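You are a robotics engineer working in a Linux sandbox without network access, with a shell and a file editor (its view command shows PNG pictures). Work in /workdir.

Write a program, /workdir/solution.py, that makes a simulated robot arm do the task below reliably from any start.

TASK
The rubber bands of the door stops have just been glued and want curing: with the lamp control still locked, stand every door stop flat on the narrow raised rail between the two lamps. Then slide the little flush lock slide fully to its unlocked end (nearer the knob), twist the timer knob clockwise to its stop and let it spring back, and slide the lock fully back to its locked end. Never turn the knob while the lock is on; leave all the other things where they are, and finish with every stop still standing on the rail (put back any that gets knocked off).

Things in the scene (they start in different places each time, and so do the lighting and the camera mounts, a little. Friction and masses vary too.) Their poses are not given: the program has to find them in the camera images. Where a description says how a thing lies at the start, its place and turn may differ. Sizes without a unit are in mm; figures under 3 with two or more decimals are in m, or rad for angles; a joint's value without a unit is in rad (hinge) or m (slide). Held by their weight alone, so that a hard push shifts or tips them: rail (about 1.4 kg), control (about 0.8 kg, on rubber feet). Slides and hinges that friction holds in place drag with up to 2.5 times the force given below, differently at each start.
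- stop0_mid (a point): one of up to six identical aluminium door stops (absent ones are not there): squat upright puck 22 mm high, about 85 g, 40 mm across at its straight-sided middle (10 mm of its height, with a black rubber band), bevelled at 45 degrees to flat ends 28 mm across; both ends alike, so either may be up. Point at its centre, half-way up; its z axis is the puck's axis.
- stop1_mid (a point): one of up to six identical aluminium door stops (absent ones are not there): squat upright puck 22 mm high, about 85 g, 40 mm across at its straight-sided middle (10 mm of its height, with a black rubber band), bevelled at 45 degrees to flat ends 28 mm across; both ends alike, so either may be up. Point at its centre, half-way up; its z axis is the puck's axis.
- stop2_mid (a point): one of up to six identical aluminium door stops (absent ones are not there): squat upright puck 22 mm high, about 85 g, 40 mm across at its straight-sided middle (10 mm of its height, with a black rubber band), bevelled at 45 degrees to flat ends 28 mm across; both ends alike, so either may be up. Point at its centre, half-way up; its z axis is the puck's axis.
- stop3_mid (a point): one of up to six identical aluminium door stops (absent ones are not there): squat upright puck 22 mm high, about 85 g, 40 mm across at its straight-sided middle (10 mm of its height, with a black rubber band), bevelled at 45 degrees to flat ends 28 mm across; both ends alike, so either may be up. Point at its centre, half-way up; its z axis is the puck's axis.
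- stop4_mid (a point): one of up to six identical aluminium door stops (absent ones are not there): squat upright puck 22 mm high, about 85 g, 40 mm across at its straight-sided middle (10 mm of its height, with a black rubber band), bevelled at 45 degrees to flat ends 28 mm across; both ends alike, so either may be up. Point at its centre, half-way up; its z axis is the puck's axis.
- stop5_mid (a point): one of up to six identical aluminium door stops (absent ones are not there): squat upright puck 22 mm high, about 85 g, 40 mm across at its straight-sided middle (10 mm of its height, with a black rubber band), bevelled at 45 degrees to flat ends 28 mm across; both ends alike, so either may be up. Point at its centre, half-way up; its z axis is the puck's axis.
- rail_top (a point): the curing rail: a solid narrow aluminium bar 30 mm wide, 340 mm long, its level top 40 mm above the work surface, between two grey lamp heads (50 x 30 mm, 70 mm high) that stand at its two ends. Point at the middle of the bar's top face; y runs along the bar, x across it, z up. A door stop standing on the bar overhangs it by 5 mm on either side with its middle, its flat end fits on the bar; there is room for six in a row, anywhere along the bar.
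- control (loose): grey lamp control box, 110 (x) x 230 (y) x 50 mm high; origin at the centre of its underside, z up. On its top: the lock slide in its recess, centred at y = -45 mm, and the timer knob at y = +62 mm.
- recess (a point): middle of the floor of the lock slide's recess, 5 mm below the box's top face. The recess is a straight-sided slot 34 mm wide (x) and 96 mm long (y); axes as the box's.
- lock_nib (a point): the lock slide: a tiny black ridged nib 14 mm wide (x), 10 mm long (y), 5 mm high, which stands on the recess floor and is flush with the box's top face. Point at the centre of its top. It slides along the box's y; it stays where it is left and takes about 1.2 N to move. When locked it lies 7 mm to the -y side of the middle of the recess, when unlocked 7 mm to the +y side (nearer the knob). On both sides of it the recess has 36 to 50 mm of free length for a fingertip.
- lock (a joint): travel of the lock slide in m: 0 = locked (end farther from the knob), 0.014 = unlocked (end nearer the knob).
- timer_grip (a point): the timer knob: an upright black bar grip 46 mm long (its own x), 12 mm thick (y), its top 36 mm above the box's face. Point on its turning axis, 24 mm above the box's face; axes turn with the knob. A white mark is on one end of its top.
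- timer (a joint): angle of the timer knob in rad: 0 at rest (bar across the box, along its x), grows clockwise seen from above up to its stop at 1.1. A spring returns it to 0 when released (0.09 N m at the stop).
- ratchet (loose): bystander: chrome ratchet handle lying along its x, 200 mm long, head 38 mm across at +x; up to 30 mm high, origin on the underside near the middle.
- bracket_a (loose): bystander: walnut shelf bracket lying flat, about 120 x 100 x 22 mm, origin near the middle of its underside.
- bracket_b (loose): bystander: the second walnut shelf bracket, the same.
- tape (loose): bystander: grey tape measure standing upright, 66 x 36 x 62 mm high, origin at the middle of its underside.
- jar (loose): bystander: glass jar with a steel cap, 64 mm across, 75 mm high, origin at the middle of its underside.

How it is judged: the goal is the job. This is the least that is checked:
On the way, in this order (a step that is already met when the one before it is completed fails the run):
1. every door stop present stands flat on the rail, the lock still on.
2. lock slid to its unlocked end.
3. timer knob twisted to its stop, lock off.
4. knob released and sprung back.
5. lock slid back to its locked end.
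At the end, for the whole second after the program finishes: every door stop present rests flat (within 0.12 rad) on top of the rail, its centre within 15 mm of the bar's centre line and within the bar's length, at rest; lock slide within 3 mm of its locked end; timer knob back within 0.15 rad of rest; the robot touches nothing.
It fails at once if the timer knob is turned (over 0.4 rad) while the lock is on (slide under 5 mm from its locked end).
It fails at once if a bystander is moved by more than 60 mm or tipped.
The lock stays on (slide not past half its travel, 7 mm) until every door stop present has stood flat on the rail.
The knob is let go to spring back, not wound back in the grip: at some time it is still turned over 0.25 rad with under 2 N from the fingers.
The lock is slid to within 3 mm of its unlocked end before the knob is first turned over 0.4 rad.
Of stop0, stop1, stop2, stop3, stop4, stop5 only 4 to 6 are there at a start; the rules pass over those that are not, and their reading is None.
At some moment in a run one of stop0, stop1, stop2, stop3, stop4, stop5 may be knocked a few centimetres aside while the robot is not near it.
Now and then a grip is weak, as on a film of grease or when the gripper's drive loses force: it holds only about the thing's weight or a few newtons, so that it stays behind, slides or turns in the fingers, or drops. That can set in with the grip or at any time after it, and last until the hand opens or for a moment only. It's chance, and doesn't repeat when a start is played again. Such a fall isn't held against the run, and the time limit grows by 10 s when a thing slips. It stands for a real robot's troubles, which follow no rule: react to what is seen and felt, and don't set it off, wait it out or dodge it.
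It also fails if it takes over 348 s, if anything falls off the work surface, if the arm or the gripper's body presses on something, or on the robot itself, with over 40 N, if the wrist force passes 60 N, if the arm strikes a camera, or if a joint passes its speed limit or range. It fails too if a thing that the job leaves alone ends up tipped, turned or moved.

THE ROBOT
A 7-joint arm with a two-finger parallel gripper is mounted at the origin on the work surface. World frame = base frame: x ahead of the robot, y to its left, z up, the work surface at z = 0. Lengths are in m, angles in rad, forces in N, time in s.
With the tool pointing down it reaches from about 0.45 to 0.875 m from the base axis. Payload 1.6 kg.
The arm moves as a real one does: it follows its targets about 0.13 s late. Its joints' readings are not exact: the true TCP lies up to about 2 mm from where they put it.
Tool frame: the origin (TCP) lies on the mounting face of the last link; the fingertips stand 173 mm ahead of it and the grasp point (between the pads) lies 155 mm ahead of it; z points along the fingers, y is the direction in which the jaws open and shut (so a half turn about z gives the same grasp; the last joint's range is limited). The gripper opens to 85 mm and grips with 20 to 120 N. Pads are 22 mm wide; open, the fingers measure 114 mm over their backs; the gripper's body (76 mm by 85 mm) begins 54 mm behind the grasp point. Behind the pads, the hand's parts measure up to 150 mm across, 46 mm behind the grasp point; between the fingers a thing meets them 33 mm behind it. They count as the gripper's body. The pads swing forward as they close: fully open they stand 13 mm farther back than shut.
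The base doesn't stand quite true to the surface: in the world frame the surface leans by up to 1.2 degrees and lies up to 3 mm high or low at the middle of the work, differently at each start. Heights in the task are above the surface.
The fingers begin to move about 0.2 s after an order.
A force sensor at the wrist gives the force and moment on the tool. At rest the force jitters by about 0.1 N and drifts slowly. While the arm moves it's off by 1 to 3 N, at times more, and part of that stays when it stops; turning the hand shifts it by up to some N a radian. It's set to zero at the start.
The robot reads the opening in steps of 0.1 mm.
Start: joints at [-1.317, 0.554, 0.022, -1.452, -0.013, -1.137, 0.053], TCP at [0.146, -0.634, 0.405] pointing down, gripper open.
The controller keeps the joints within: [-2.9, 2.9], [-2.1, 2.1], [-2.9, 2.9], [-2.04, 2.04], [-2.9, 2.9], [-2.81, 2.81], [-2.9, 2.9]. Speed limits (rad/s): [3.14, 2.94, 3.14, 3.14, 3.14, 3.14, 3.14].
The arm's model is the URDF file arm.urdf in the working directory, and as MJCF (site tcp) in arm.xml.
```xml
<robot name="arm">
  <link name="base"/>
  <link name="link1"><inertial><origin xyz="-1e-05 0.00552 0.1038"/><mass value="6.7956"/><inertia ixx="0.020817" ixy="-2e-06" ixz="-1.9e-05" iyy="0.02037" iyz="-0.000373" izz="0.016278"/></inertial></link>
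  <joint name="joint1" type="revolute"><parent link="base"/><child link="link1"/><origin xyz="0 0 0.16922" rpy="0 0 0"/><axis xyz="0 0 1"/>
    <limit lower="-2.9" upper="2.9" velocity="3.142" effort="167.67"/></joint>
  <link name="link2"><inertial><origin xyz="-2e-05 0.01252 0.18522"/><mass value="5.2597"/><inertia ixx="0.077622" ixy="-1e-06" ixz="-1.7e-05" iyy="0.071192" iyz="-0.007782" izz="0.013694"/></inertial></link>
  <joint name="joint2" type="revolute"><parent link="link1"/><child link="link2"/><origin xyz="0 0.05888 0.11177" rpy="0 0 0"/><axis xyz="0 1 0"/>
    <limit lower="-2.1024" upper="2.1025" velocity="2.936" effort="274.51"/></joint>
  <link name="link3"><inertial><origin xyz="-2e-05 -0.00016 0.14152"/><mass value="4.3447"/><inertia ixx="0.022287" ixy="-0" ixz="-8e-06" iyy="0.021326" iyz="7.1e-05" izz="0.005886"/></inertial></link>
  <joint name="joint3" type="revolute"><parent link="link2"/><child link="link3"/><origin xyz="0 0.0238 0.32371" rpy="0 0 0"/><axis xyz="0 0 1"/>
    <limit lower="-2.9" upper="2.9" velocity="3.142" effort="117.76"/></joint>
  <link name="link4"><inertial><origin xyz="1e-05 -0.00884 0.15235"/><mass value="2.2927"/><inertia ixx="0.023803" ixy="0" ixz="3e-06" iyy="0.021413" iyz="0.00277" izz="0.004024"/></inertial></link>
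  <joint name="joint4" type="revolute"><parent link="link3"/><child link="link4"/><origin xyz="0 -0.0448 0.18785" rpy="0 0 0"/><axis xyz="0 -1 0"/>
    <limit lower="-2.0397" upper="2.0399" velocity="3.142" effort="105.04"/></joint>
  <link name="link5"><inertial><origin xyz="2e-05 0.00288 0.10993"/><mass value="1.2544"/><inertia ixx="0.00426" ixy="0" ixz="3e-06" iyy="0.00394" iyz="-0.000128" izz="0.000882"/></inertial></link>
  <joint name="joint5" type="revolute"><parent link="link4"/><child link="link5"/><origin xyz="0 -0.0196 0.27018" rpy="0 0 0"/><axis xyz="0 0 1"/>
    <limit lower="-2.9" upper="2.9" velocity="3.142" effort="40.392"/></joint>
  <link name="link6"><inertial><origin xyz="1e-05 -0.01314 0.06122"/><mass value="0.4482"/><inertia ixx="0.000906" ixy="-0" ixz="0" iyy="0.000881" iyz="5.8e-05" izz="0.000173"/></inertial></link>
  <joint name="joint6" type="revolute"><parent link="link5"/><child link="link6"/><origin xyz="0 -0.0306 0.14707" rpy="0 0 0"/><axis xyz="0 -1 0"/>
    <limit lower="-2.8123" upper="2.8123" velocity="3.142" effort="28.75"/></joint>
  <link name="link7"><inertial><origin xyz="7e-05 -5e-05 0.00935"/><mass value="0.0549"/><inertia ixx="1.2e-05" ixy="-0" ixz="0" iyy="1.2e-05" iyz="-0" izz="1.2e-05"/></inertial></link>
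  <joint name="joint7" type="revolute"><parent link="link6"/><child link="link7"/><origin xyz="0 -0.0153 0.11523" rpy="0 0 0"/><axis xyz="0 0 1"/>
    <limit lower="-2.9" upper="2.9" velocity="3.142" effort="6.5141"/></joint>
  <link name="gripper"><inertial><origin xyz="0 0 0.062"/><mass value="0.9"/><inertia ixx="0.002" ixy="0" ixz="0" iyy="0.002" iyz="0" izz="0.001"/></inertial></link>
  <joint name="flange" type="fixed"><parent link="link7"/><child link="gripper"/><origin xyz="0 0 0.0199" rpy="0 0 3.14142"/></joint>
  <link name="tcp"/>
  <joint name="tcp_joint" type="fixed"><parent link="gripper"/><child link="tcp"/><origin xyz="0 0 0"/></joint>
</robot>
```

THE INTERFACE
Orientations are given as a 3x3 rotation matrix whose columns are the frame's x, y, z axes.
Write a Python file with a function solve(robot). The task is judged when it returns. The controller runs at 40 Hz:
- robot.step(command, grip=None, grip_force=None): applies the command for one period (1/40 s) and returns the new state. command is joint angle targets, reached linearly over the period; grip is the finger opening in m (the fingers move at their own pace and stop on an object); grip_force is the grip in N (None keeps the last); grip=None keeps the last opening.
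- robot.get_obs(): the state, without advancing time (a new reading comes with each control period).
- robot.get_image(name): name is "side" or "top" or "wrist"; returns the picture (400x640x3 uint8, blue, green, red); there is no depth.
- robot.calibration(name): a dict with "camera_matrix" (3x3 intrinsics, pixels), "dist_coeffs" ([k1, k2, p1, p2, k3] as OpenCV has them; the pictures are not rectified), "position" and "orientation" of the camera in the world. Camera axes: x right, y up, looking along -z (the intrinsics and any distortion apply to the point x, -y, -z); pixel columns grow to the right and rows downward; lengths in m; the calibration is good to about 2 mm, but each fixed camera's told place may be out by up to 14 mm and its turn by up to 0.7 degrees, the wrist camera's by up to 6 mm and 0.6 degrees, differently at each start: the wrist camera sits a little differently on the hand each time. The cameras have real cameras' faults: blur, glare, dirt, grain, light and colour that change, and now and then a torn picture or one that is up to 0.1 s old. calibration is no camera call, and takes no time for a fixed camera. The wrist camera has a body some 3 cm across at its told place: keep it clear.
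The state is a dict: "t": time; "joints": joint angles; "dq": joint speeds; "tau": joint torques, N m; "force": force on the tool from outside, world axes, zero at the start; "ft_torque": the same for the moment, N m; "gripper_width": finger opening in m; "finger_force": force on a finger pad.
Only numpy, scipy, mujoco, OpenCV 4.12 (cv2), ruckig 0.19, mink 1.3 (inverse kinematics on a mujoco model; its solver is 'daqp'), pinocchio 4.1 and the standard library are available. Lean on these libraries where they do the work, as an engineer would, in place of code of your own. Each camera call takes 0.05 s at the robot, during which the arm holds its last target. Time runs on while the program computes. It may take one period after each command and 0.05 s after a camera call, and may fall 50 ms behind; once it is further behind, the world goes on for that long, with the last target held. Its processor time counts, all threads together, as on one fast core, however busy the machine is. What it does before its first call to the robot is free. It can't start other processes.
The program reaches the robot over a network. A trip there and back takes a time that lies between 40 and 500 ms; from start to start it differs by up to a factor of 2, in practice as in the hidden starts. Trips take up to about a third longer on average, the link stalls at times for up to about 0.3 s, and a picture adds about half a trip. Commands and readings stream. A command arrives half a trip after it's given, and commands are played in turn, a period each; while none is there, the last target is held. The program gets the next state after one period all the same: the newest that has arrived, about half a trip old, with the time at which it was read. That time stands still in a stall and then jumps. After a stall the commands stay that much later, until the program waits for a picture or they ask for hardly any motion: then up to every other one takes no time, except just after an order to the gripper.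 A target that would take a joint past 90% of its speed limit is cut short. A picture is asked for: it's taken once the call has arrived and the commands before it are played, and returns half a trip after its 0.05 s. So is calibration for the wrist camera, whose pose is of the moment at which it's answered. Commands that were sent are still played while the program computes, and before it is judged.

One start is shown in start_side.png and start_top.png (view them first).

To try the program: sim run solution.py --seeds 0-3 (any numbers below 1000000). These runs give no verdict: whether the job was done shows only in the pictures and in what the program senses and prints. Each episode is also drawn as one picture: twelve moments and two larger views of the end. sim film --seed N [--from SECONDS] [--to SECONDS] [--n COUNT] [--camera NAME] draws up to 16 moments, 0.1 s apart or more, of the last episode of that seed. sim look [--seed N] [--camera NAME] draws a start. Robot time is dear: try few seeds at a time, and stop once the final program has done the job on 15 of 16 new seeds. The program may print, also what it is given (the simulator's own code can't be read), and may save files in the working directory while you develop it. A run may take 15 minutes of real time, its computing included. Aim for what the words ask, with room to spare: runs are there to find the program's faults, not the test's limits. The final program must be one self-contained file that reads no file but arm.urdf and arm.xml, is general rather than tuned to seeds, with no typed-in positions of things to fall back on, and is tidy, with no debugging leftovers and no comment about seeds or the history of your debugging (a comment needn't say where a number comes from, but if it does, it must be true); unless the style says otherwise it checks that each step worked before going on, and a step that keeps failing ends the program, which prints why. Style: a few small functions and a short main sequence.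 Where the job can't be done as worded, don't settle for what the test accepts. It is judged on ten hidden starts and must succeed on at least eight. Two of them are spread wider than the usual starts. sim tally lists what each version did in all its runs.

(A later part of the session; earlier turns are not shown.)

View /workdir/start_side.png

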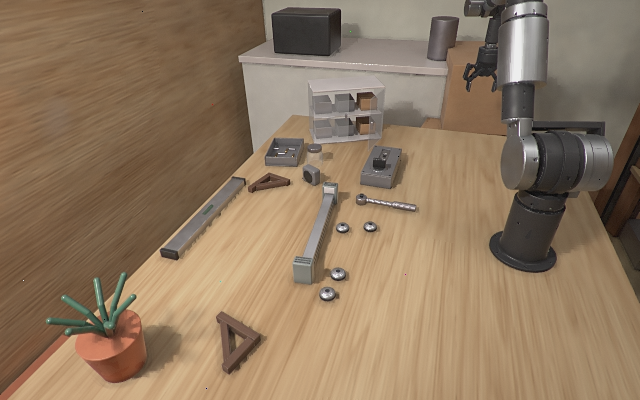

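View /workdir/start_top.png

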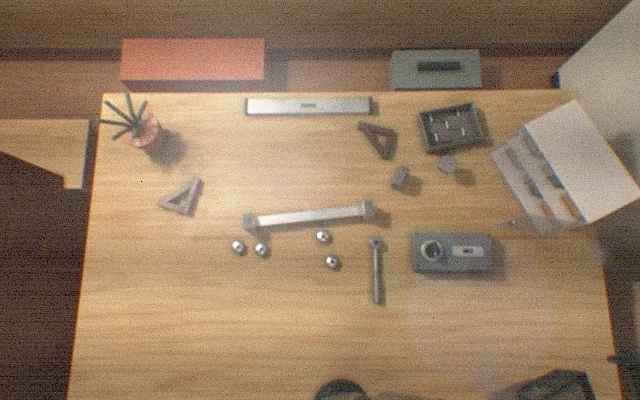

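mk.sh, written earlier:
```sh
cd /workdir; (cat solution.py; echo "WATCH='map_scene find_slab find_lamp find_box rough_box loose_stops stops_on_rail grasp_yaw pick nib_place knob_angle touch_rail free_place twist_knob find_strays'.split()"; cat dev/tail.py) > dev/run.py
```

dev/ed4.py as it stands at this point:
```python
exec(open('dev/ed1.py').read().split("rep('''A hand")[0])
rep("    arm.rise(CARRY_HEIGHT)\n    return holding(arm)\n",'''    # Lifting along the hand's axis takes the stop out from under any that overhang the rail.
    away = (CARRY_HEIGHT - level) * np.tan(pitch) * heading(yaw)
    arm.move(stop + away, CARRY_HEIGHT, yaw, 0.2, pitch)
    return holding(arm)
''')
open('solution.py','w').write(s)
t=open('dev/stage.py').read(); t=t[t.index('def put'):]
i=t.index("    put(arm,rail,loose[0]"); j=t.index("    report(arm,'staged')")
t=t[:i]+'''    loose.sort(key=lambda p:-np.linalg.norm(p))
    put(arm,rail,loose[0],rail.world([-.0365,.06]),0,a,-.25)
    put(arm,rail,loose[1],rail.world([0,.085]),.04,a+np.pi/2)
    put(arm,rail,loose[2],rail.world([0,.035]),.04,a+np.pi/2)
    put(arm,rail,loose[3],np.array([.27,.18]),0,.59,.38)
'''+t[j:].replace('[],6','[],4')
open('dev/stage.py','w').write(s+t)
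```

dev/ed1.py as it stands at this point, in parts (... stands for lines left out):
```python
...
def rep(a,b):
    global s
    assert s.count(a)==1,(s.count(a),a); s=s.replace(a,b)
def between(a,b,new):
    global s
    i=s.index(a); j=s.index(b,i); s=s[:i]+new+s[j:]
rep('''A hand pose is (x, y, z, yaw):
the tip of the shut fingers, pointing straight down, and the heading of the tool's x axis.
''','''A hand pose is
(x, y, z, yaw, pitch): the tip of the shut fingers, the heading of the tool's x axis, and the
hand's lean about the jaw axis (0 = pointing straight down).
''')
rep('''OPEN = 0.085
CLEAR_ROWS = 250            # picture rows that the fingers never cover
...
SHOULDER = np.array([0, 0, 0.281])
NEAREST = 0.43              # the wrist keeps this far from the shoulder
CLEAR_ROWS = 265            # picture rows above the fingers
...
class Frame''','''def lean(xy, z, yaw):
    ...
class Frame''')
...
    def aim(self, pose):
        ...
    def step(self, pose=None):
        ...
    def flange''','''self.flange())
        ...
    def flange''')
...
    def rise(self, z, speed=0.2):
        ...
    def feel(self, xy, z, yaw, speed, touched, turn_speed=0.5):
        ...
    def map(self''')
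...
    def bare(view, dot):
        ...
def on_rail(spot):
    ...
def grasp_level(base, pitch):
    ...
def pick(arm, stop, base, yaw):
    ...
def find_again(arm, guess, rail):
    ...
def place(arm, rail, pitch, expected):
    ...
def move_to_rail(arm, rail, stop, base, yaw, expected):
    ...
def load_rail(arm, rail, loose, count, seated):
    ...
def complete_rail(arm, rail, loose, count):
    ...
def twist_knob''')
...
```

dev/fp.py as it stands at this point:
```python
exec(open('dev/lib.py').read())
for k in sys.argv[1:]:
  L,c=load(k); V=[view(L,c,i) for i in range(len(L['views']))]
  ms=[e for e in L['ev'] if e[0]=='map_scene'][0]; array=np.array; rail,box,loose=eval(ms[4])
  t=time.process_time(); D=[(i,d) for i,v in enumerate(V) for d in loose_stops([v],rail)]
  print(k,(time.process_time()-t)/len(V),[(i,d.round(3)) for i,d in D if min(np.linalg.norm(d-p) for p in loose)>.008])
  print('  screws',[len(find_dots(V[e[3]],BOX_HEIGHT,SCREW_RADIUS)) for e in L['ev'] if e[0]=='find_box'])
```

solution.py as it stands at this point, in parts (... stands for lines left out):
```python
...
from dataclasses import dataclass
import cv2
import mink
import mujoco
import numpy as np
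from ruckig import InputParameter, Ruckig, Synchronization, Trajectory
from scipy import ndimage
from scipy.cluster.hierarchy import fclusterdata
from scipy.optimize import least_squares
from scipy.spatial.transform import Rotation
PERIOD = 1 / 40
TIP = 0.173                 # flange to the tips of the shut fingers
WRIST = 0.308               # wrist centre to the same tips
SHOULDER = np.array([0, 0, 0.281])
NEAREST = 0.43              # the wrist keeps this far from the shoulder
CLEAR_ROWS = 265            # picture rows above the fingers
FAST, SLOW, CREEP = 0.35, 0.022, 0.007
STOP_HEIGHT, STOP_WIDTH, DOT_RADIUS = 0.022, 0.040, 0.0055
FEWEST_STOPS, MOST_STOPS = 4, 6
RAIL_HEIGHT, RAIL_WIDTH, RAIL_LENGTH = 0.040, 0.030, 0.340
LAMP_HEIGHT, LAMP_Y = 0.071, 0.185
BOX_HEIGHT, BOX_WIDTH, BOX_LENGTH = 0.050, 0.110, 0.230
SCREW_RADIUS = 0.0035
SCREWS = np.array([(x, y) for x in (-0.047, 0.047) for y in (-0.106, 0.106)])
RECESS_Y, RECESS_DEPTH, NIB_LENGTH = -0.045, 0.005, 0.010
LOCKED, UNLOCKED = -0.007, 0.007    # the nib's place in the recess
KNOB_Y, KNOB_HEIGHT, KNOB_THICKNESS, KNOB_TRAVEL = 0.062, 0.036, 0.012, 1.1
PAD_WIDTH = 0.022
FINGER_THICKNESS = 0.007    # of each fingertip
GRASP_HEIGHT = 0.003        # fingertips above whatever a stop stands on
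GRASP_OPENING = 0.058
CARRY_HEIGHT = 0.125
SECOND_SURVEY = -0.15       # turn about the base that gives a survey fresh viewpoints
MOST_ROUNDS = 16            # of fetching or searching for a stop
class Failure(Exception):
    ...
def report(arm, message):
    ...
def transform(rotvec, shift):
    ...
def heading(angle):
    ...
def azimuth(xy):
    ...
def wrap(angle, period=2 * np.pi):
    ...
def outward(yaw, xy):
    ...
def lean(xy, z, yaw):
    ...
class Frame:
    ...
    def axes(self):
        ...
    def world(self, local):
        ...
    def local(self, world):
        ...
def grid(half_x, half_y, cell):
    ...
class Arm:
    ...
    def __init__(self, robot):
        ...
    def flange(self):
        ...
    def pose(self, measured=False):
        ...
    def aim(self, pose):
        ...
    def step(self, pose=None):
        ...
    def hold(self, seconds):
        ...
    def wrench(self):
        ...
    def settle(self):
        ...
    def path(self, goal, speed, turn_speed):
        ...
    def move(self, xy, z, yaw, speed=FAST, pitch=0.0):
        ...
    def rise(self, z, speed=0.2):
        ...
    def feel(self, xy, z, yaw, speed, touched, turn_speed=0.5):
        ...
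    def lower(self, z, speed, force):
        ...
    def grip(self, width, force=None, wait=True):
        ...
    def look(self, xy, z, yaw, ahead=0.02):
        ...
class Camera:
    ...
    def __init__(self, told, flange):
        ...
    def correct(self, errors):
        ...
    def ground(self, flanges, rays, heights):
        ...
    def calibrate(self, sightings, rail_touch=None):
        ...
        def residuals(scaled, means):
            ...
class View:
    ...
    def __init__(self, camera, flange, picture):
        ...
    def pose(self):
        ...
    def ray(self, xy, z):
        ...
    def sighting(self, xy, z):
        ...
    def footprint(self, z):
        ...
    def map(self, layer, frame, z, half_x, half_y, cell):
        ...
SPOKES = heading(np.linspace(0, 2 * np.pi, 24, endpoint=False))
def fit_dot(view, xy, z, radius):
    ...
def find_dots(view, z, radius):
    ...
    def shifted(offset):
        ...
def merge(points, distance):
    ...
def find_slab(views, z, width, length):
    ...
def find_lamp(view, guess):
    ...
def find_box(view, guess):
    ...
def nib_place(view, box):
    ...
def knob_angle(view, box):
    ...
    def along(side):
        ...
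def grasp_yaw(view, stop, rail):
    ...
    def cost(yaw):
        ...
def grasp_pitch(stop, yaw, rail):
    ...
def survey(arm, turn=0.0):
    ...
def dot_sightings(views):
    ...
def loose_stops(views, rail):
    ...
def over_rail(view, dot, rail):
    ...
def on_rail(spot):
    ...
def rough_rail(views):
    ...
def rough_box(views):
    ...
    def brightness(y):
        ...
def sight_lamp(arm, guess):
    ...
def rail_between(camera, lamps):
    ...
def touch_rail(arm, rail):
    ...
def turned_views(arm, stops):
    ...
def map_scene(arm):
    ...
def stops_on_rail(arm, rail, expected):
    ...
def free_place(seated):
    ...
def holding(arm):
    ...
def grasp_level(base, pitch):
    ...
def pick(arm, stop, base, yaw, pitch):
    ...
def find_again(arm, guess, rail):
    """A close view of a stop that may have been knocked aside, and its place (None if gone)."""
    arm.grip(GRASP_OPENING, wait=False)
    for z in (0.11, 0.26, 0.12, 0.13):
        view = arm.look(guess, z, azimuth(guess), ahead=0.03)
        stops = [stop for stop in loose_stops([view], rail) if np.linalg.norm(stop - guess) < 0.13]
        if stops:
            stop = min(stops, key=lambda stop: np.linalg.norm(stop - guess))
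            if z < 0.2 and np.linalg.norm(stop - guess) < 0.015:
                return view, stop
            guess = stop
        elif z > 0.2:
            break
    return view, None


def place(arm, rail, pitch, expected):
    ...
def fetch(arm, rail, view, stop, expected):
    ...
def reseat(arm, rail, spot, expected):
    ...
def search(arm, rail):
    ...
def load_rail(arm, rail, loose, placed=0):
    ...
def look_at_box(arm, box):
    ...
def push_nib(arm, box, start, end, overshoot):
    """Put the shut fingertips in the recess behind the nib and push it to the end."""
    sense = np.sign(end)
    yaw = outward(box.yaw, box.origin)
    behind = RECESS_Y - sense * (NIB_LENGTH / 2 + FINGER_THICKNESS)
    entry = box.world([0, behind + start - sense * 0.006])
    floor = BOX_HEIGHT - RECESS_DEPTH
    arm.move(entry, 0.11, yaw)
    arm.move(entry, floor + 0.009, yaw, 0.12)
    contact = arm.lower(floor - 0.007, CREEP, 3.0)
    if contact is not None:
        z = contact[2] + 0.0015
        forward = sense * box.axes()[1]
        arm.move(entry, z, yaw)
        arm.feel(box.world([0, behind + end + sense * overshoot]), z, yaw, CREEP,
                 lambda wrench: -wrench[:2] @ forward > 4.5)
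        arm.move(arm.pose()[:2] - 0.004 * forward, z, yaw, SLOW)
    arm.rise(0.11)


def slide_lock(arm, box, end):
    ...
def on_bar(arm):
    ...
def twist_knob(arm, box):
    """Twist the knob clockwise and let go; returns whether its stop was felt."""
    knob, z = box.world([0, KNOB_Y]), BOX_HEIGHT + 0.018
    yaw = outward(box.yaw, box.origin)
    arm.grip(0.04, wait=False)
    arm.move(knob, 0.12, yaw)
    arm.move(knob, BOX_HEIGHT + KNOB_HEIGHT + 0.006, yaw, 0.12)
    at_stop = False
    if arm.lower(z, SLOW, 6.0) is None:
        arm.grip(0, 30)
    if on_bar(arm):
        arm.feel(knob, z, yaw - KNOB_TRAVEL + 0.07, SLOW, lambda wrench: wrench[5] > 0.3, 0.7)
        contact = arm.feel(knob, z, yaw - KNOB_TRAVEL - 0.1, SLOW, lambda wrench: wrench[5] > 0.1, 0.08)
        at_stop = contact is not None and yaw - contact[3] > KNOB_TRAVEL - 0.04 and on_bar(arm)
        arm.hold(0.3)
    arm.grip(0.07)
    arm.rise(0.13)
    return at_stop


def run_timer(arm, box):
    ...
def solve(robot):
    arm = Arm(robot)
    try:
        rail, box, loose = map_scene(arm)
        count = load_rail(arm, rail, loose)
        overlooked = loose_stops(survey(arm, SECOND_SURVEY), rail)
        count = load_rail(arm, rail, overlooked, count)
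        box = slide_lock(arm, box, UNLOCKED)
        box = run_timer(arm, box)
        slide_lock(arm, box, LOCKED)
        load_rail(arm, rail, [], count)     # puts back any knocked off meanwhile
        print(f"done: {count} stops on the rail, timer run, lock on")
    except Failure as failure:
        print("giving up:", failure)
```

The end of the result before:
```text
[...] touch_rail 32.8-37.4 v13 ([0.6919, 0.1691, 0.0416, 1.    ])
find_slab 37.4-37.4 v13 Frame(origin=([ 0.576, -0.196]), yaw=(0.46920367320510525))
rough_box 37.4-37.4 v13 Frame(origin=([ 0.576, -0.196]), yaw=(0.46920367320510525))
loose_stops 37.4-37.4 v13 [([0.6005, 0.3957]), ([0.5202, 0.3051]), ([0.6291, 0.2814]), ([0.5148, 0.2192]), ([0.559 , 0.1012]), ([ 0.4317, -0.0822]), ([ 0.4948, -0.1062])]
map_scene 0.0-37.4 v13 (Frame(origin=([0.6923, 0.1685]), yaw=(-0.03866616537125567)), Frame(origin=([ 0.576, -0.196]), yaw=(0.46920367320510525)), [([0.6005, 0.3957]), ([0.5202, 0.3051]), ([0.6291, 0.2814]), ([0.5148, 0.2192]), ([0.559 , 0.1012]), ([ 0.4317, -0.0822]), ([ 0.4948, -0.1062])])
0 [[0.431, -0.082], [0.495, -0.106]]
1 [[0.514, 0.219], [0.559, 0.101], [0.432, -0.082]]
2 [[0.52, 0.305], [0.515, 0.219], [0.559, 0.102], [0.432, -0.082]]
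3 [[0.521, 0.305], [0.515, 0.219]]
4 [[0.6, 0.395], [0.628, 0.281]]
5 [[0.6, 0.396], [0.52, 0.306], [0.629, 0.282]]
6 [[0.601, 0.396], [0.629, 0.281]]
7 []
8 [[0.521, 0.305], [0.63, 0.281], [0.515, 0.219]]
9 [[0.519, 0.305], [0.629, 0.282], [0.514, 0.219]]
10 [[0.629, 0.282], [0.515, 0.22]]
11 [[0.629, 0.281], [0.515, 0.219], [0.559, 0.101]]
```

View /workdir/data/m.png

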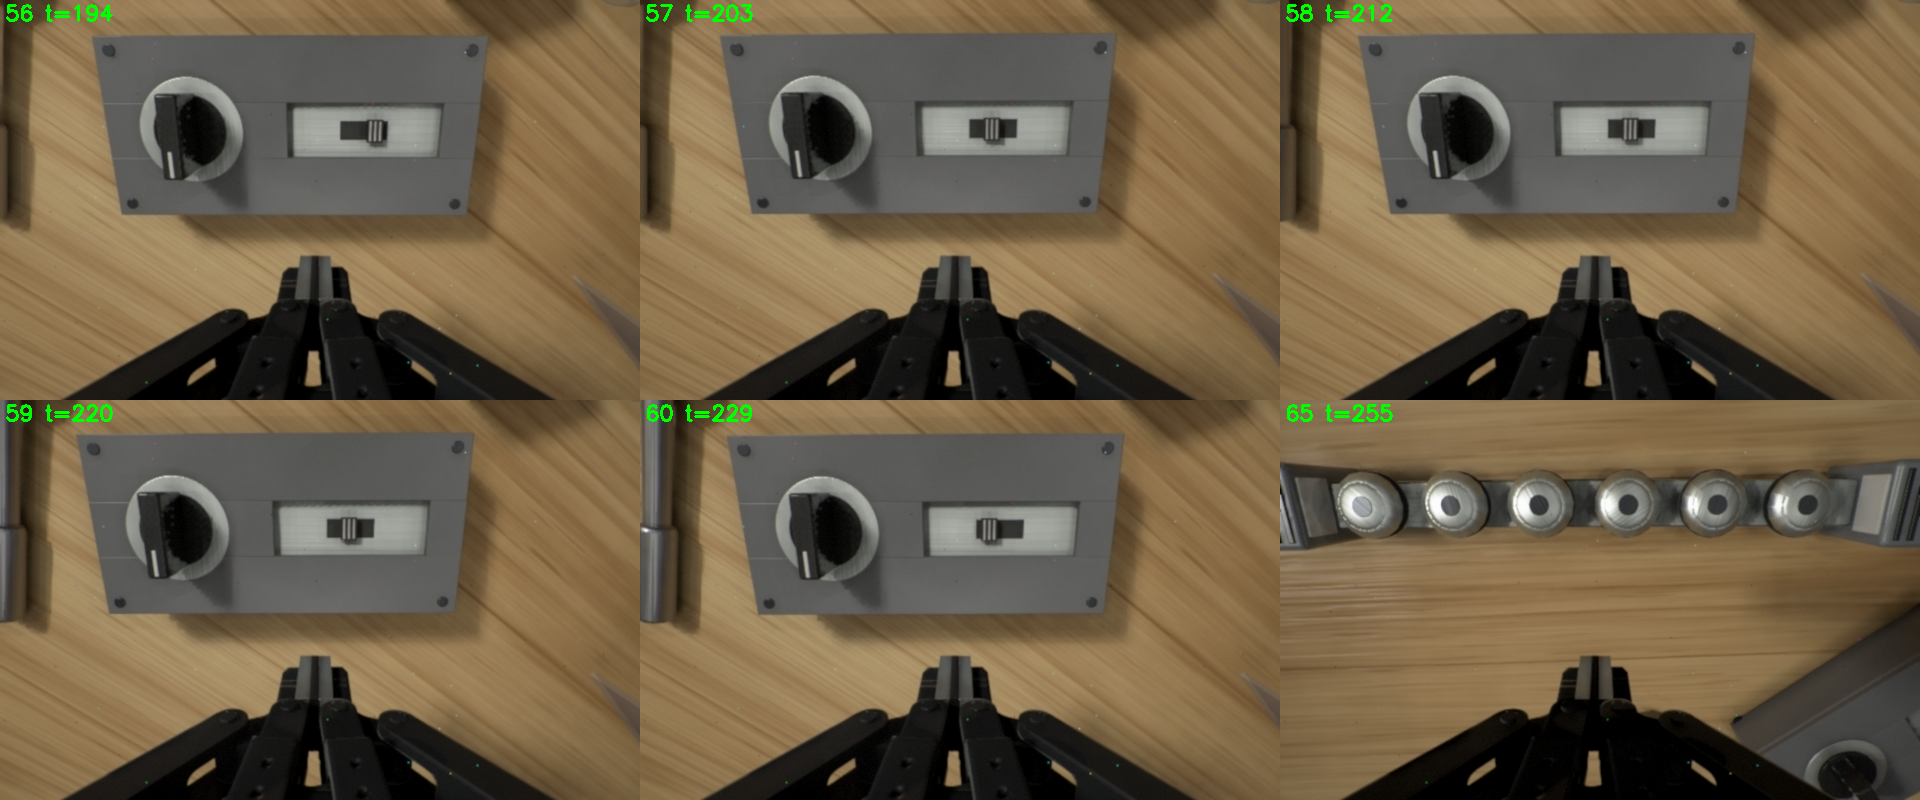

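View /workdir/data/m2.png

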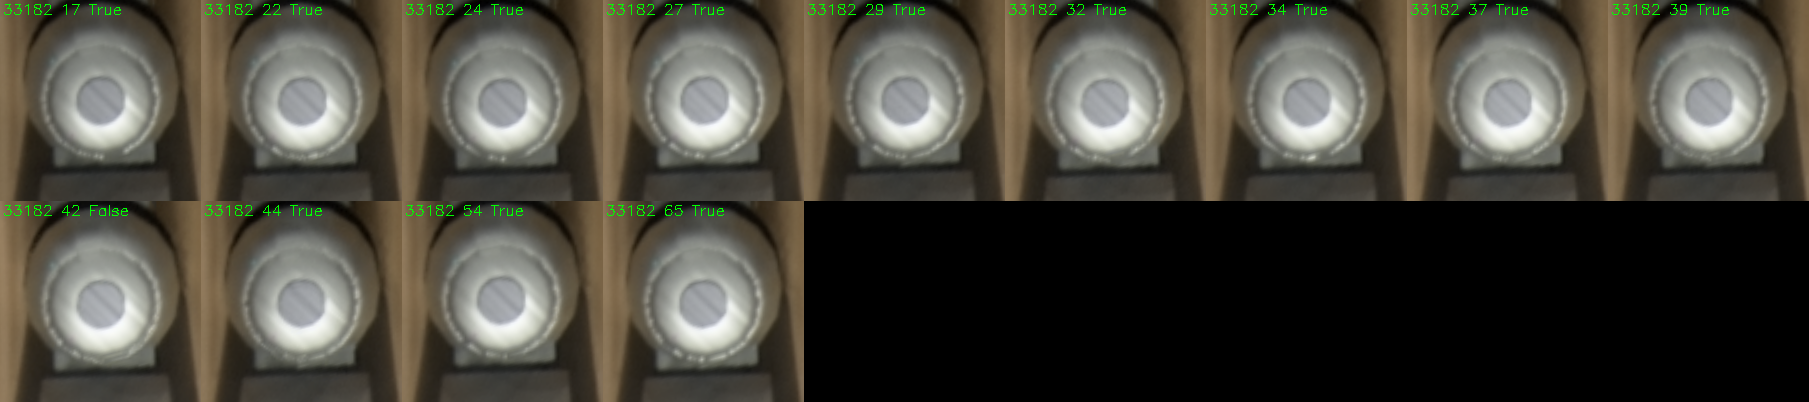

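```bash
cd /workdir; cat > dev/ed7.py <<'E'
exec(open('dev/ed1.py').read().split("rep('''A hand")[0])
between("        z = contact[2] + 0.0015","    arm.rise(0.11)",'''        # Sinking during the push presses the box down, so that the slide gives and not the feet.
        high, low = contact[2] + 0.003, contact[2] + 0.0007
        forward = sense * box.axes()[1]
        arm.move(entry, high, yaw)
        arm.feel(box.world([0, behind + end + sense * overshoot]), low, yaw, CREEP,
                 lambda wrench: -wrench[:2] @ forward > 5.0)
        arm.move(arm.pose()[:2] - 0.004 * forward, high, yaw, SLOW)
''')
rep("start - sense * 0.006]","start - sense * 0.004]")
rep("yaw - KNOB_TRAVEL + 0.07","yaw - KNOB_TRAVEL + 0.05"); rep("wrench[5] > 0.1, 0.08)","wrench[5] > 0.08, 0.05)"); rep("KNOB_TRAVEL - 0.1,","KNOB_TRAVEL - 0.07,")
rep('''    for z in (0.11, 0.26, 0.12, 0.13):
        view = arm.look(guess, z, azimuth(guess), ahead=0.03)
''','''    for z, ahead in ((0.11, 0.03), (0.26, 0.08), (0.13, 0.02), (0.13, 0.06)):
        view = arm.look(guess, z, azimuth(guess), ahead)
''')
open('solution.py','w').write(s)
E
python dev/ed7.py; sh dev/mk.sh; python - <<'E'
s=open('/workdir/dev/run.py').read()
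i=s.index("        count = load_rail(arm, rail, loose)\n"); j=s.index("        box = slide_lock(arm, box, UNLOCKED)")
s=s[:i]+s[j:]; s=s.replace("        load_rail(arm, rail, [], count)","        return #")
open('/workdir/dev/ctl.py','w').write(s)
E
sim run dev/ctl.py --seeds 108 > data/o.txt;  sim run dev/ctl.py --seeds 104 >> data/o.txt; cat data/o.txt; python -c "
exec(open('dev/lib.py').read())
import re
for k in re.findall(r'log (\d+)',open('data/o.txt').read()):
 L,c=load(k); array=np.array
 ev=[e for e in L['ev'] if e[0]=='find_box']; box=eval(ev[0][4]); print([((box.local(eval(e[4]).origin)*1e3).round(1),round(eval(e[4]).yaw-box.yaw,3)) for e in ev])
 for i0,i1,g,r,sp in L['feels']:
  if not .044<g[2]<.055: continue
  print('feel',g,r,sp)
  for t in L['trace'][i0+16:i1+12:8]:
    p=tip(c,t[2]); print('   %.2f'%t[0],((box.local(p[:2])-[0,RECESS_Y])*1e3).round(1),round(p[2]*1e3,1),(box.axes()@t[3][:2]).round(1),t[3][2].round(1))
"
```

```text
seed 108: ran (75.3 s, 1.99 s of it while the program computed)
  peaks (forces smoothed over 0.04 s; joint_speed as a share of its limit): {'wrist_N': 16.85, 'joint_speed': 0.57}
  printed:
     40.8 s: lock at 0.4 mm
     49.9 s: lock at 13.8 mm
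     63.4 s: knob's stop felt: True, now at 0.06 rad
     65.1 s: lock at 13.8 mm
     73.9 s: lock at -0.2 mm
    log 33182 errors [ -2.6621  -7.4072   2.9951   2.6879  -4.1599  -5.8057   9.3108 -17.8896   2.6445]
seed 108 drawn, picture: /workdir/pics/film_27_108.png
1 run
seed 104: ran (72.24 s, 1.9 s of it while the program computed)
  peaks (forces smoothed over 0.04 s; joint_speed as a share of its limit): {'wrist_N': 15.46, 'joint_speed': 0.6}
  printed:
     38.1 s: lock at 0.6 mm
     47.5 s: lock at 14.0 mm
     60.1 s: knob's stop felt: True, now at 0.04 rad
     61.6 s: lock at 14.0 mm
     70.8 s: lock at 0.0 mm
    log 36378 errors [ -3.9767 -13.6182   7.2329   4.7726  -4.5947  -0.2535   9.6515   3.1606  -1.064 ]
seed 104 drawn, picture: /workdir/pics/film_28_104.png
1 run
[(array([0., 0.]), np.float64(0.0)), (array([0.1, 0.8]), np.float64(0.0)), (array([-0.2, -0.5]), np.float64(-0.009)), (array([-0.6, -0.8]), np.float64(-0.01)), (array([-0.4, -1.1]), np.float64(-0.009))]
feel [ 0.5251 -0.2588  0.0463  0.6629] None 0.007
   44.81 [ -0.1 -22.1] 48.0 [-2.1 -0.6] 0.1
   45.01 [ -0.  -22.2] 48.4 [-2.1 -0.5] -0.2
   45.22 [  0.1 -20.8] 48.6 [-1.9 -0.5] -0.8
   45.42 [  0.  -18.8] 48.2 [-2.  -1.3] -0.6
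   45.61 [  0.1 -17.6] 48.1 [-3.7 -3.5] -0.8
   45.81 [  0.1 -16. ] 48.0 [-3.4 -3.3] 1.0
   46.00 [  0.1 -14. ] 47.8 [-2.7 -3.4] 2.3
   46.22 [  0.2 -11.8] 47.4 [-2.9 -3.6] 1.9
   46.41 [  0.2 -10. ] 47.1 [-2.3 -3.2] 1.8
   46.62 [ 0.1 -8.1] 46.9 [-1.5 -3.4] 2.1
   46.81 [ 0.1 -6.3] 46.6 [-1.5 -3.7] 1.9
   47.01 [ 0.  -4.5] 46.4 [-1.9 -3.9] 1.9
   47.21 [ 0.1 -3.9] 46.4 [-2.6 -4.9] 1.5
   47.41 [ 0.1 -3.9] 46.4 [-2.4 -5. ] 1.6
   47.61 [ 0.  -3.8] 46.5 [-2.3 -3.9] -1.4
feel [ 0.5204 -0.2545  0.0463  0.6531] [ 0.5195 -0.2532  0.0468  0.6529  0.0001] 0.007
   68.97 [-0.7 22.2] 48.3 [-2.2 -0.2] -0.6
   69.17 [-1. 22.] 48.4 [-2.1 -0.1] -0.7
   69.37 [-1.3 21. ] 48.0 [-1.8  0.1] -0.4
   69.57 [-1.1 18.7] 48.0 [-2.1  0.3] -0.7
   69.77 [-1.1 17.6] 47.8 [-2.3  2.9] 1.8
   69.97 [-1.1 15.3] 47.7 [-2.5  2.6] 2.2
   70.08 [-1.1 14.2] 47.6 [-2.4  2. ] 2.1
   70.37 [-1. 12.] 47.4 [-2.5  2.8] 2.3
   70.57 [-1. 11.] 47.3 [-2.6  2.9] 2.7
   70.77 [-0.9  9.3] 47.2 [-2.4  2.3] 2.2
   70.97 [-0.9  7.4] 47.1 [-2.9  2.9] 1.8
   71.17 [-0.9  5.6] 47.1 [-2.7  3.3] 0.4
   71.37 [-0.9  4.3] 46.8 [-1.9  6.1] 5.8
   71.57 [-0.9  3.7] 46.5 [-2.6  4.4] 3.3
[(array([0., 0.]), np.float64(0.0)), (array([0.1, 0.5]), np.float64(0.001)), (array([ 0. , -0.6]), np.float64(-0.0)), (array([ 0.5, -0. ]), np.float64(0.001)), (array([0.1, 0.3]), np.float64(0.001))]
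feel [ 0.4866 -0.294   0.0469  0.0982] None 0.007
   41.93 [ -0.5 -22.1] 48.7 [-0.6  1.2] -0.1
   42.08 [ -0.3 -22.2] 49.0 [-0.6  1.4] -0.2
   42.33 [ -0.2 -21.7] 49.3 [-0.4  1.4] 0.1
   42.53 [ -0.  -20.2] 48.9 [-0.5  1.2] 0.1
   42.73 [  0.1 -18.6] 48.7 [-0.   1.1] 0.5
   42.93 [  0.1 -17.1] 48.6 [-0.1  1.4] 0.3
   43.13 [  0.1 -16.3] 48.5 [-1.3 -1.8] 0.9
   43.33 [  0.2 -14.6] 48.5 [-1.7 -1.8] 3.0
   43.53 [  0.2 -13.2] 48.4 [-1.7 -1.9] 2.3
   43.73 [  0.2 -11.7] 48.4 [-2.3 -1.5] 1.8
   43.93 [  0.2 -10.3] 48.3 [-2.  -1.2] 2.3
   44.13 [ 0.4 -8.9] 47.8 [-0.7 -1.3] 2.1
   44.33 [ 0.4 -7.4] 47.5 [-0.3 -1.6] 2.5
   44.53 [ 0.3 -6. ] 47.3 [ 0.2 -1.3] 2.4
   44.73 [ 0.2 -4.6] 47.1 [ 0.7 -1.9] 2.1
   44.93 [ 0.1 -3.5] 46.9 [ 0.5 -1.7] 2.2
   45.13 [ 0.1 -3.5] 46.9 [ 0.6 -1.8] 2.3
   45.33 [-0.4 -3.6] 46.6 [-0.3  1.4] -0.0
feel [ 0.4866 -0.287   0.0469  0.0992] [ 0.4866 -0.2852  0.0471  0.0991 -0.0004] 0.007
   65.58 [ 0.6 23.1] 48.9 [-0.4  1.8] -0.5
   65.78 [ 0.3 22.3] 48.9 [-0.3  1.7] -0.2
   65.97 [-0.1 21. ] 48.6 [-0.2  1.3] 0.1
   66.17 [ 0.2 19.4] 48.6 [-0.  2.] 0.0
   66.38 [ 0.3 18.7] 48.5 [-0.9  3.8] 2.8
   66.58 [ 0.3 16.9] 48.4 [-0.9  4.5] 3.0
   66.78 [ 0.3 15.3] 48.3 [-1.   4.9] 3.0
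   66.97 [ 0.4 13.7] 48.1 [-1.   4.7] 2.7
   67.17 [ 0.5 12.3] 47.9 [-1.1  4.1] 2.8
   67.38 [ 0.6 10.8] 47.7 [-1.2  4.9] 2.9
   67.58 [0.6 9.6] 47.6 [-1.3  4.6] 2.4
   67.78 [0.6 9.1] 47.6 [-1.1  4.3] 2.4
   67.97 [0.7 7.9] 47.4 [-0.7  4.1] 2.4
   68.17 [0.7 6.4] 47.3 [-0.5  4.7] 2.3
   68.38 [0.8 5.2] 47.1 [-0.9  6.7] 4.7
   68.57 [0.8 5.1] 47.0 [-1.6  9.3] 7.9
```

```bash
cd /workdir; python - <<'E'
import ast,re
s=open('solution.py').read(); t=ast.parse(s)
names={n.id for n in ast.walk(t) if isinstance(n,ast.Name) and isinstance(n.ctx,ast.Store)}|{n.name for n in ast.walk(t) if isinstance(n,(ast.FunctionDef,ast.ClassDef))}
print([n for n in names if len(re.findall(r'\b'+n+r'\b',s))<2], len(s.splitlines()), max(map(len,s.splitlines())))
E
sed -n '/finding things/,/^def grasp_yaw/p' solution.py; md5sum solution.py; sim run solution.py --seeds 200-205
```

```text
['solve'] 835 106
# ---------------------------------------------------------------- finding things

SPOKES = heading(np.linspace(0, 2 * np.pi, 24, endpoint=False))


def fit_dot(view, xy, z, radius):
    """Centre of the round dark dot near xy, or None if it is not round or not of this radius."""
    cell = radius / 20
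    light = view.map(view.light, Frame(xy), z, 50 * cell, 50 * cell, cell)
    radii = np.arange(8, 36.0)
    design = np.column_stack([SPOKES, np.ones(len(SPOKES))])
    centre = np.array([50.0, 50.0])
    for _ in range(3):
        points = centre + SPOKES[:, None] * radii[:, None]
        profiles = ndimage.map_coordinates(light, points.T[::-1], order=1).T
        if np.isnan(profiles).any():
            return None
        slopes = ndimage.gaussian_filter1d(np.exp(profiles / 2), 2.5, order=1, mode="nearest")
        edge = radii[slopes.argmax(axis=1)]
        circle = np.linalg.lstsq(design, edge, rcond=None)[0]
        keep = np.argsort(np.abs(edge - design @ circle))[:-2]
        circle = np.linalg.lstsq(design[keep], edge[keep], rcond=None)[0]
        centre += circle[:2]
    roughness = np.std((edge - design @ circle)[keep])
    allowed = max(0.0003, 0.0009 * view.ray(xy, z)[2])      # pixels are coarser from afar
    if roughness * cell < allowed and 0.82 < circle[2] * cell / radius < 1.12:
        return xy + (centre - 50) * cell
    return None


def find_dots(view, z, radius):
    """All round dark dots on a grey ground at height z: the stops' centres, the box's screws."""
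    frame, half_x, half_y = view.footprint(z)
    size = (half_x, half_y, radius / 4)
    light = cv2.GaussianBlur(view.map(view.light, frame, z, *size), (0, 0), 0.8)
    wood = view.map(view.wood, frame, z, *size)

    def shifted(offset):
        return np.roll(light, np.round(offset).astype(int), (0, 1))

    rises = [shifted(5.8 * spoke) - shifted(2 * spoke) for spoke in SPOKES[::2]]
    contrast = np.nan_to_num(np.min(rises, axis=0))
    peaks = (contrast == cv2.dilate(contrast, np.ones((7, 7)))) & (contrast > 0.025)
    peaks &= cv2.blur(np.nan_to_num(wood, nan=1), (9, 9)) < 0.6
    x, y = grid(*size)
    dots = [fit_dot(view, xy, z, radius) for xy in frame.world(np.column_stack([x[peaks], y[peaks]]))]
    return merge([dot for dot in dots if dot is not None], radius)


def merge(points, distance):
    """One point for each group of points that lie within the distance of each other."""
    if len(points) < 2:
        return list(points)
    labels = fclusterdata(points, distance, "distance", method="average")
    return [np.mean(np.array(points)[labels == label], axis=0) for label in set(labels)]


def find_slab(views, z, width, length):
    """Rough frame (y lengthwise, x outward) of the grey slab of this size within the arm's reach."""
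    cell, area = 0.004, (Frame(np.array([0.6, 0.0])), z, 0.45, 0.75)
    maps = np.array([view.map(view.wood, *area, cell) for view in views])
    seen = np.isfinite(maps).sum(axis=0)
    grey = np.where(seen, 1 - np.nansum(maps, axis=0) / np.maximum(seen, 1), 0.3).astype(np.float32)
    places = area[0].world(np.dstack(grid(*area[2:], cell)))
    reachable = np.linalg.norm(places, axis=2) < 0.88
    cells = np.dstack(grid(length / 2 + 0.05, length / 2 + 0.05, cell))
    best = (-np.inf, None)
    for yaw in np.arange(-np.pi / 2, np.pi / 2, 0.04):
        outside = (np.abs(Frame(np.zeros(2), yaw).local(cells)) - [width / 2, length / 2]).max(axis=2)
        slab, margin = outside < 0, (outside > 0.004) & (outside < 0.03)
        kernel = slab / slab.sum() - margin / margin.sum()
        score = cv2.filter2D(grey, -1, kernel.astype(np.float32)) * reachable
        place = places.reshape(-1, 2)[score.argmax()]
        best = max(best, (score.max(), Frame(place, outward(yaw, place))), key=lambda b: b[0])
    return best[1]


def find_lamp(view, guess):
    """Middle of the lamp head near the frame guess, from the three dark fins on its top."""
    cell = 0.0005
    x, y = grid(0.023, 0.0125, cell)
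    fins = (np.abs(x) < 0.020) & (np.abs(wrap(y, 0.008)) < 0.0016) & (np.abs(y) < 0.011)
    template = cv2.GaussianBlur(-fins.astype(np.float32), (0, 0), 1.2)
    light = view.map(view.light, guess, LAMP_HEIGHT, 0.023 + 0.02, 0.0125 + 0.035, cell)
    scores = cv2.matchTemplate(np.nan_to_num(light, nan=np.nanmedian(light)), template,
                               cv2.TM_CCOEFF_NORMED)
    if scores.max() < 0.45:
        return None
    return guess.world([axis.flat[scores.argmax()] for axis in grid(0.02, 0.035, cell)])


def find_box(view, guess):
    """The control box's frame from its corner screws, or None."""
    dots = np.reshape(find_dots(view, BOX_HEIGHT, SCREW_RADIUS), (-1, 2))
    offsets = np.linalg.norm(guess.local(dots)[:, None] - SCREWS, axis=2)
    dot, screw = np.nonzero(offsets < 0.02)
    if len(set(screw)) < 2:
        return None
    fit = least_squares(lambda p: (Frame(p[:2], p[2]).world(SCREWS[screw]) - dots[dot]).ravel() * 1e3,
                        [*guess.origin, guess.yaw], loss="cauchy")
    return Frame(fit.x[:2], fit.x[2]) if np.median(np.abs(fit.fun)) < 1.5 else None


def nib_place(view, box):
    """Where the nib's three bright ridges lie along the dark track in the recess."""
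    cell = 0.0002
    recess = Frame(box.world([0, RECESS_Y]), box.yaw)
    profile = np.exp(view.map(view.sharp, recess, BOX_HEIGHT, 0.004, 0.0135, cell)).mean(axis=1)
    y = grid(0, 0.0135, cell)[1][:, 0]
    places = np.arange(-0.009, 0.009, cell)
    templates = [sum(np.exp(-0.5 * ((y - place - ridge) / 0.0009) ** 2) for ridge in (-0.003, 0, 0.003))
                 for place in places]
    return places[np.argmax(np.corrcoef(profile, templates)[0, 1:])]


def knob_angle(view, box):
    """The knob's clockwise angle, from the white mark on its top."""
    cell = 0.0005
    knob = Frame(box.world([0, KNOB_Y]), box.yaw)
    light = view.map(view.light, knob, BOX_HEIGHT + KNOB_HEIGHT, 0.025, 0.025, cell)
    angles = np.arange(-np.pi, np.pi, 0.02)

    def along(side):
        points = heading(-angles)[:, None] * np.linspace(0.009, 0.019, 11)[:, None] \
            + heading(np.pi / 2 - angles)[:, None] * side
        return ndimage.map_coordinates(light, (points / cell + 50).T[::-1], order=1).mean(axis=0)

    return wrap(angles[np.nanargmax(along(0) - np.maximum(along(-0.004), along(0.004)))], np.pi)


def grasp_yaw(view, stop, rail):
c60c4358881d0669f394ea2225fd6cee  solution.py
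seed 200: ran (183.42 s, 2.52 s of it while the program computed)
  peaks (forces smoothed over 0.04 s; joint_speed as a share of its limit): {'wrist_N': 14.51, 'joint_speed': 0.67}
  printed:
     58.6 s: stops on the rail: 1
     79.0 s: stops on the rail: 2
    100.2 s: stops on the rail: 3
    121.4 s: stops on the rail: 4
    145.5 s: lock at 0.8 mm
    154.8 s: lock at 14.2 mm
    167.6 s: knob's stop felt: True, now at 0.00 rad
    169.1 s: lock at 14.2 mm
    177.9 s: lock at 0.2 mm
    done: 4 stops on the rail, timer run, lock on
seed 201: ran (178.71 s, 2.79 s of it while the program computed)
  peaks (forces smoothed over 0.04 s; joint_speed as a share of its limit): {'wrist_N': 27.53, 'joint_speed': 0.63}
  printed:
     57.9 s: stops on the rail: 1
     75.6 s: stops on the rail: 2
     96.3 s: stops on the rail: 3
    101.6 s: stops on the rail: 3
    119.2 s: stops on the rail: 4
    141.7 s: lock at 0.8 mm
    151.1 s: lock at 14.0 mm
    164.1 s: knob's stop felt: True, now at 0.02 rad
    165.6 s: lock at 14.0 mm
    174.7 s: lock at 0.0 mm
    done: 4 stops on the rail, timer run, lock on
seed 202: ran (219.19 s, 2.13 s of it while the program computed)
  peaks (forces smoothed over 0.04 s; joint_speed as a share of its limit): {'wrist_N': 15.74, 'joint_speed': 0.69}
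  printed:
     48.8 s: stops on the rail: 0
     67.0 s: stops on the rail: 1
     84.3 s: stops on the rail: 2
    101.5 s: stops on the rail: 3
    118.3 s: stops on the rail: 4
    140.5 s: stops on the rail: 5
    158.3 s: stops on the rail: 6
    181.4 s: lock at 0.4 mm
    191.2 s: lock at 14.0 mm
    204.4 s: knob's stop felt: True, now at 0.04 rad
    206.1 s: lock at 13.8 mm
    215.0 s: lock at -0.6 mm
    done: 6 stops on the rail, timer run, lock on
seed 203: ran (205.57 s, 2.39 s of it while the program computed)
  peaks (forces smoothed over 0.04 s; joint_speed as a share of its limit): {'wrist_N': 16.41, 'joint_speed': 0.7}
  printed:
     54.9 s: stops on the rail: 1
     72.7 s: stops on the rail: 2
     77.5 s: stops on the rail: 2
     95.2 s: stops on the rail: 3
    112.7 s: stops on the rail: 4
    130.0 s: stops on the rail: 5
    147.9 s: stops on the rail: 6
    169.5 s: lock at 1.4 mm
    178.6 s: lock at 14.2 mm
    191.0 s: knob's stop felt: True, now at 0.00 rad
    192.5 s: lock at 14.2 mm
    201.6 s: lock at 0.0 mm
    done: 6 stops on the rail, timer run, lock on
seed 204: ran (203.42 s, 2.74 s of it while the program computed)
  peaks (forces smoothed over 0.04 s; joint_speed as a share of its limit): {'wrist_N': 20.41, 'joint_speed': 0.69}
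  printed:
     58.6 s: stops on the rail: 1
     76.2 s: stops on the rail: 2
     84.7 s: stops on the rail: 2
    107.8 s: stops on the rail: 3
    125.5 s: stops on the rail: 4
    143.1 s: stops on the rail: 5
    165.9 s: lock at 1.4 mm
    175.5 s: lock at 14.2 mm
    188.7 s: knob's stop felt: True, now at 0.04 rad
    190.4 s: lock at 14.2 mm
    199.7 s: lock at 0.2 mm
    done: 5 stops on the rail, timer run, lock on
seed 205: ran (226.42 s, 1.86 s of it while the program computed)
  peaks (forces smoothed over 0.04 s; joint_speed as a share of its limit): {'wrist_N': 17.54, 'joint_speed': 0.65}
  printed:
     57.1 s: stops on the rail: 1
     78.3 s: stops on the rail: 2
     90.6 s: stops on the rail: 2
    109.1 s: stops on the rail: 3
    126.3 s: stops on the rail: 4
    144.2 s: stops on the rail: 5
    161.8 s: stops on the rail: 6
    167.0 s: stops on the rail: 6
    190.0 s: lock at 0.4 mm
    199.2 s: lock at 14.0 mm
    212.0 s: knob's stop felt: True, now at 0.04 rad
    213.5 s: lock at 13.8 mm
    222.2 s: lock at 0.0 mm
    done: 6 stops on the rail, timer run, lock on
seed 200 drawn, picture: /workdir/pics/film_34_200.png
seed 201 drawn, picture: /workdir/pics/film_34_201.png
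seed 202 drawn, picture: /workdir/pics/film_34_202.png
seed 203 drawn, picture: /workdir/pics/film_34_203.png
seed 204 drawn, picture: /workdir/pics/film_34_204.png
seed 205 drawn, picture: /workdir/pics/film_34_205.png
6 run
```

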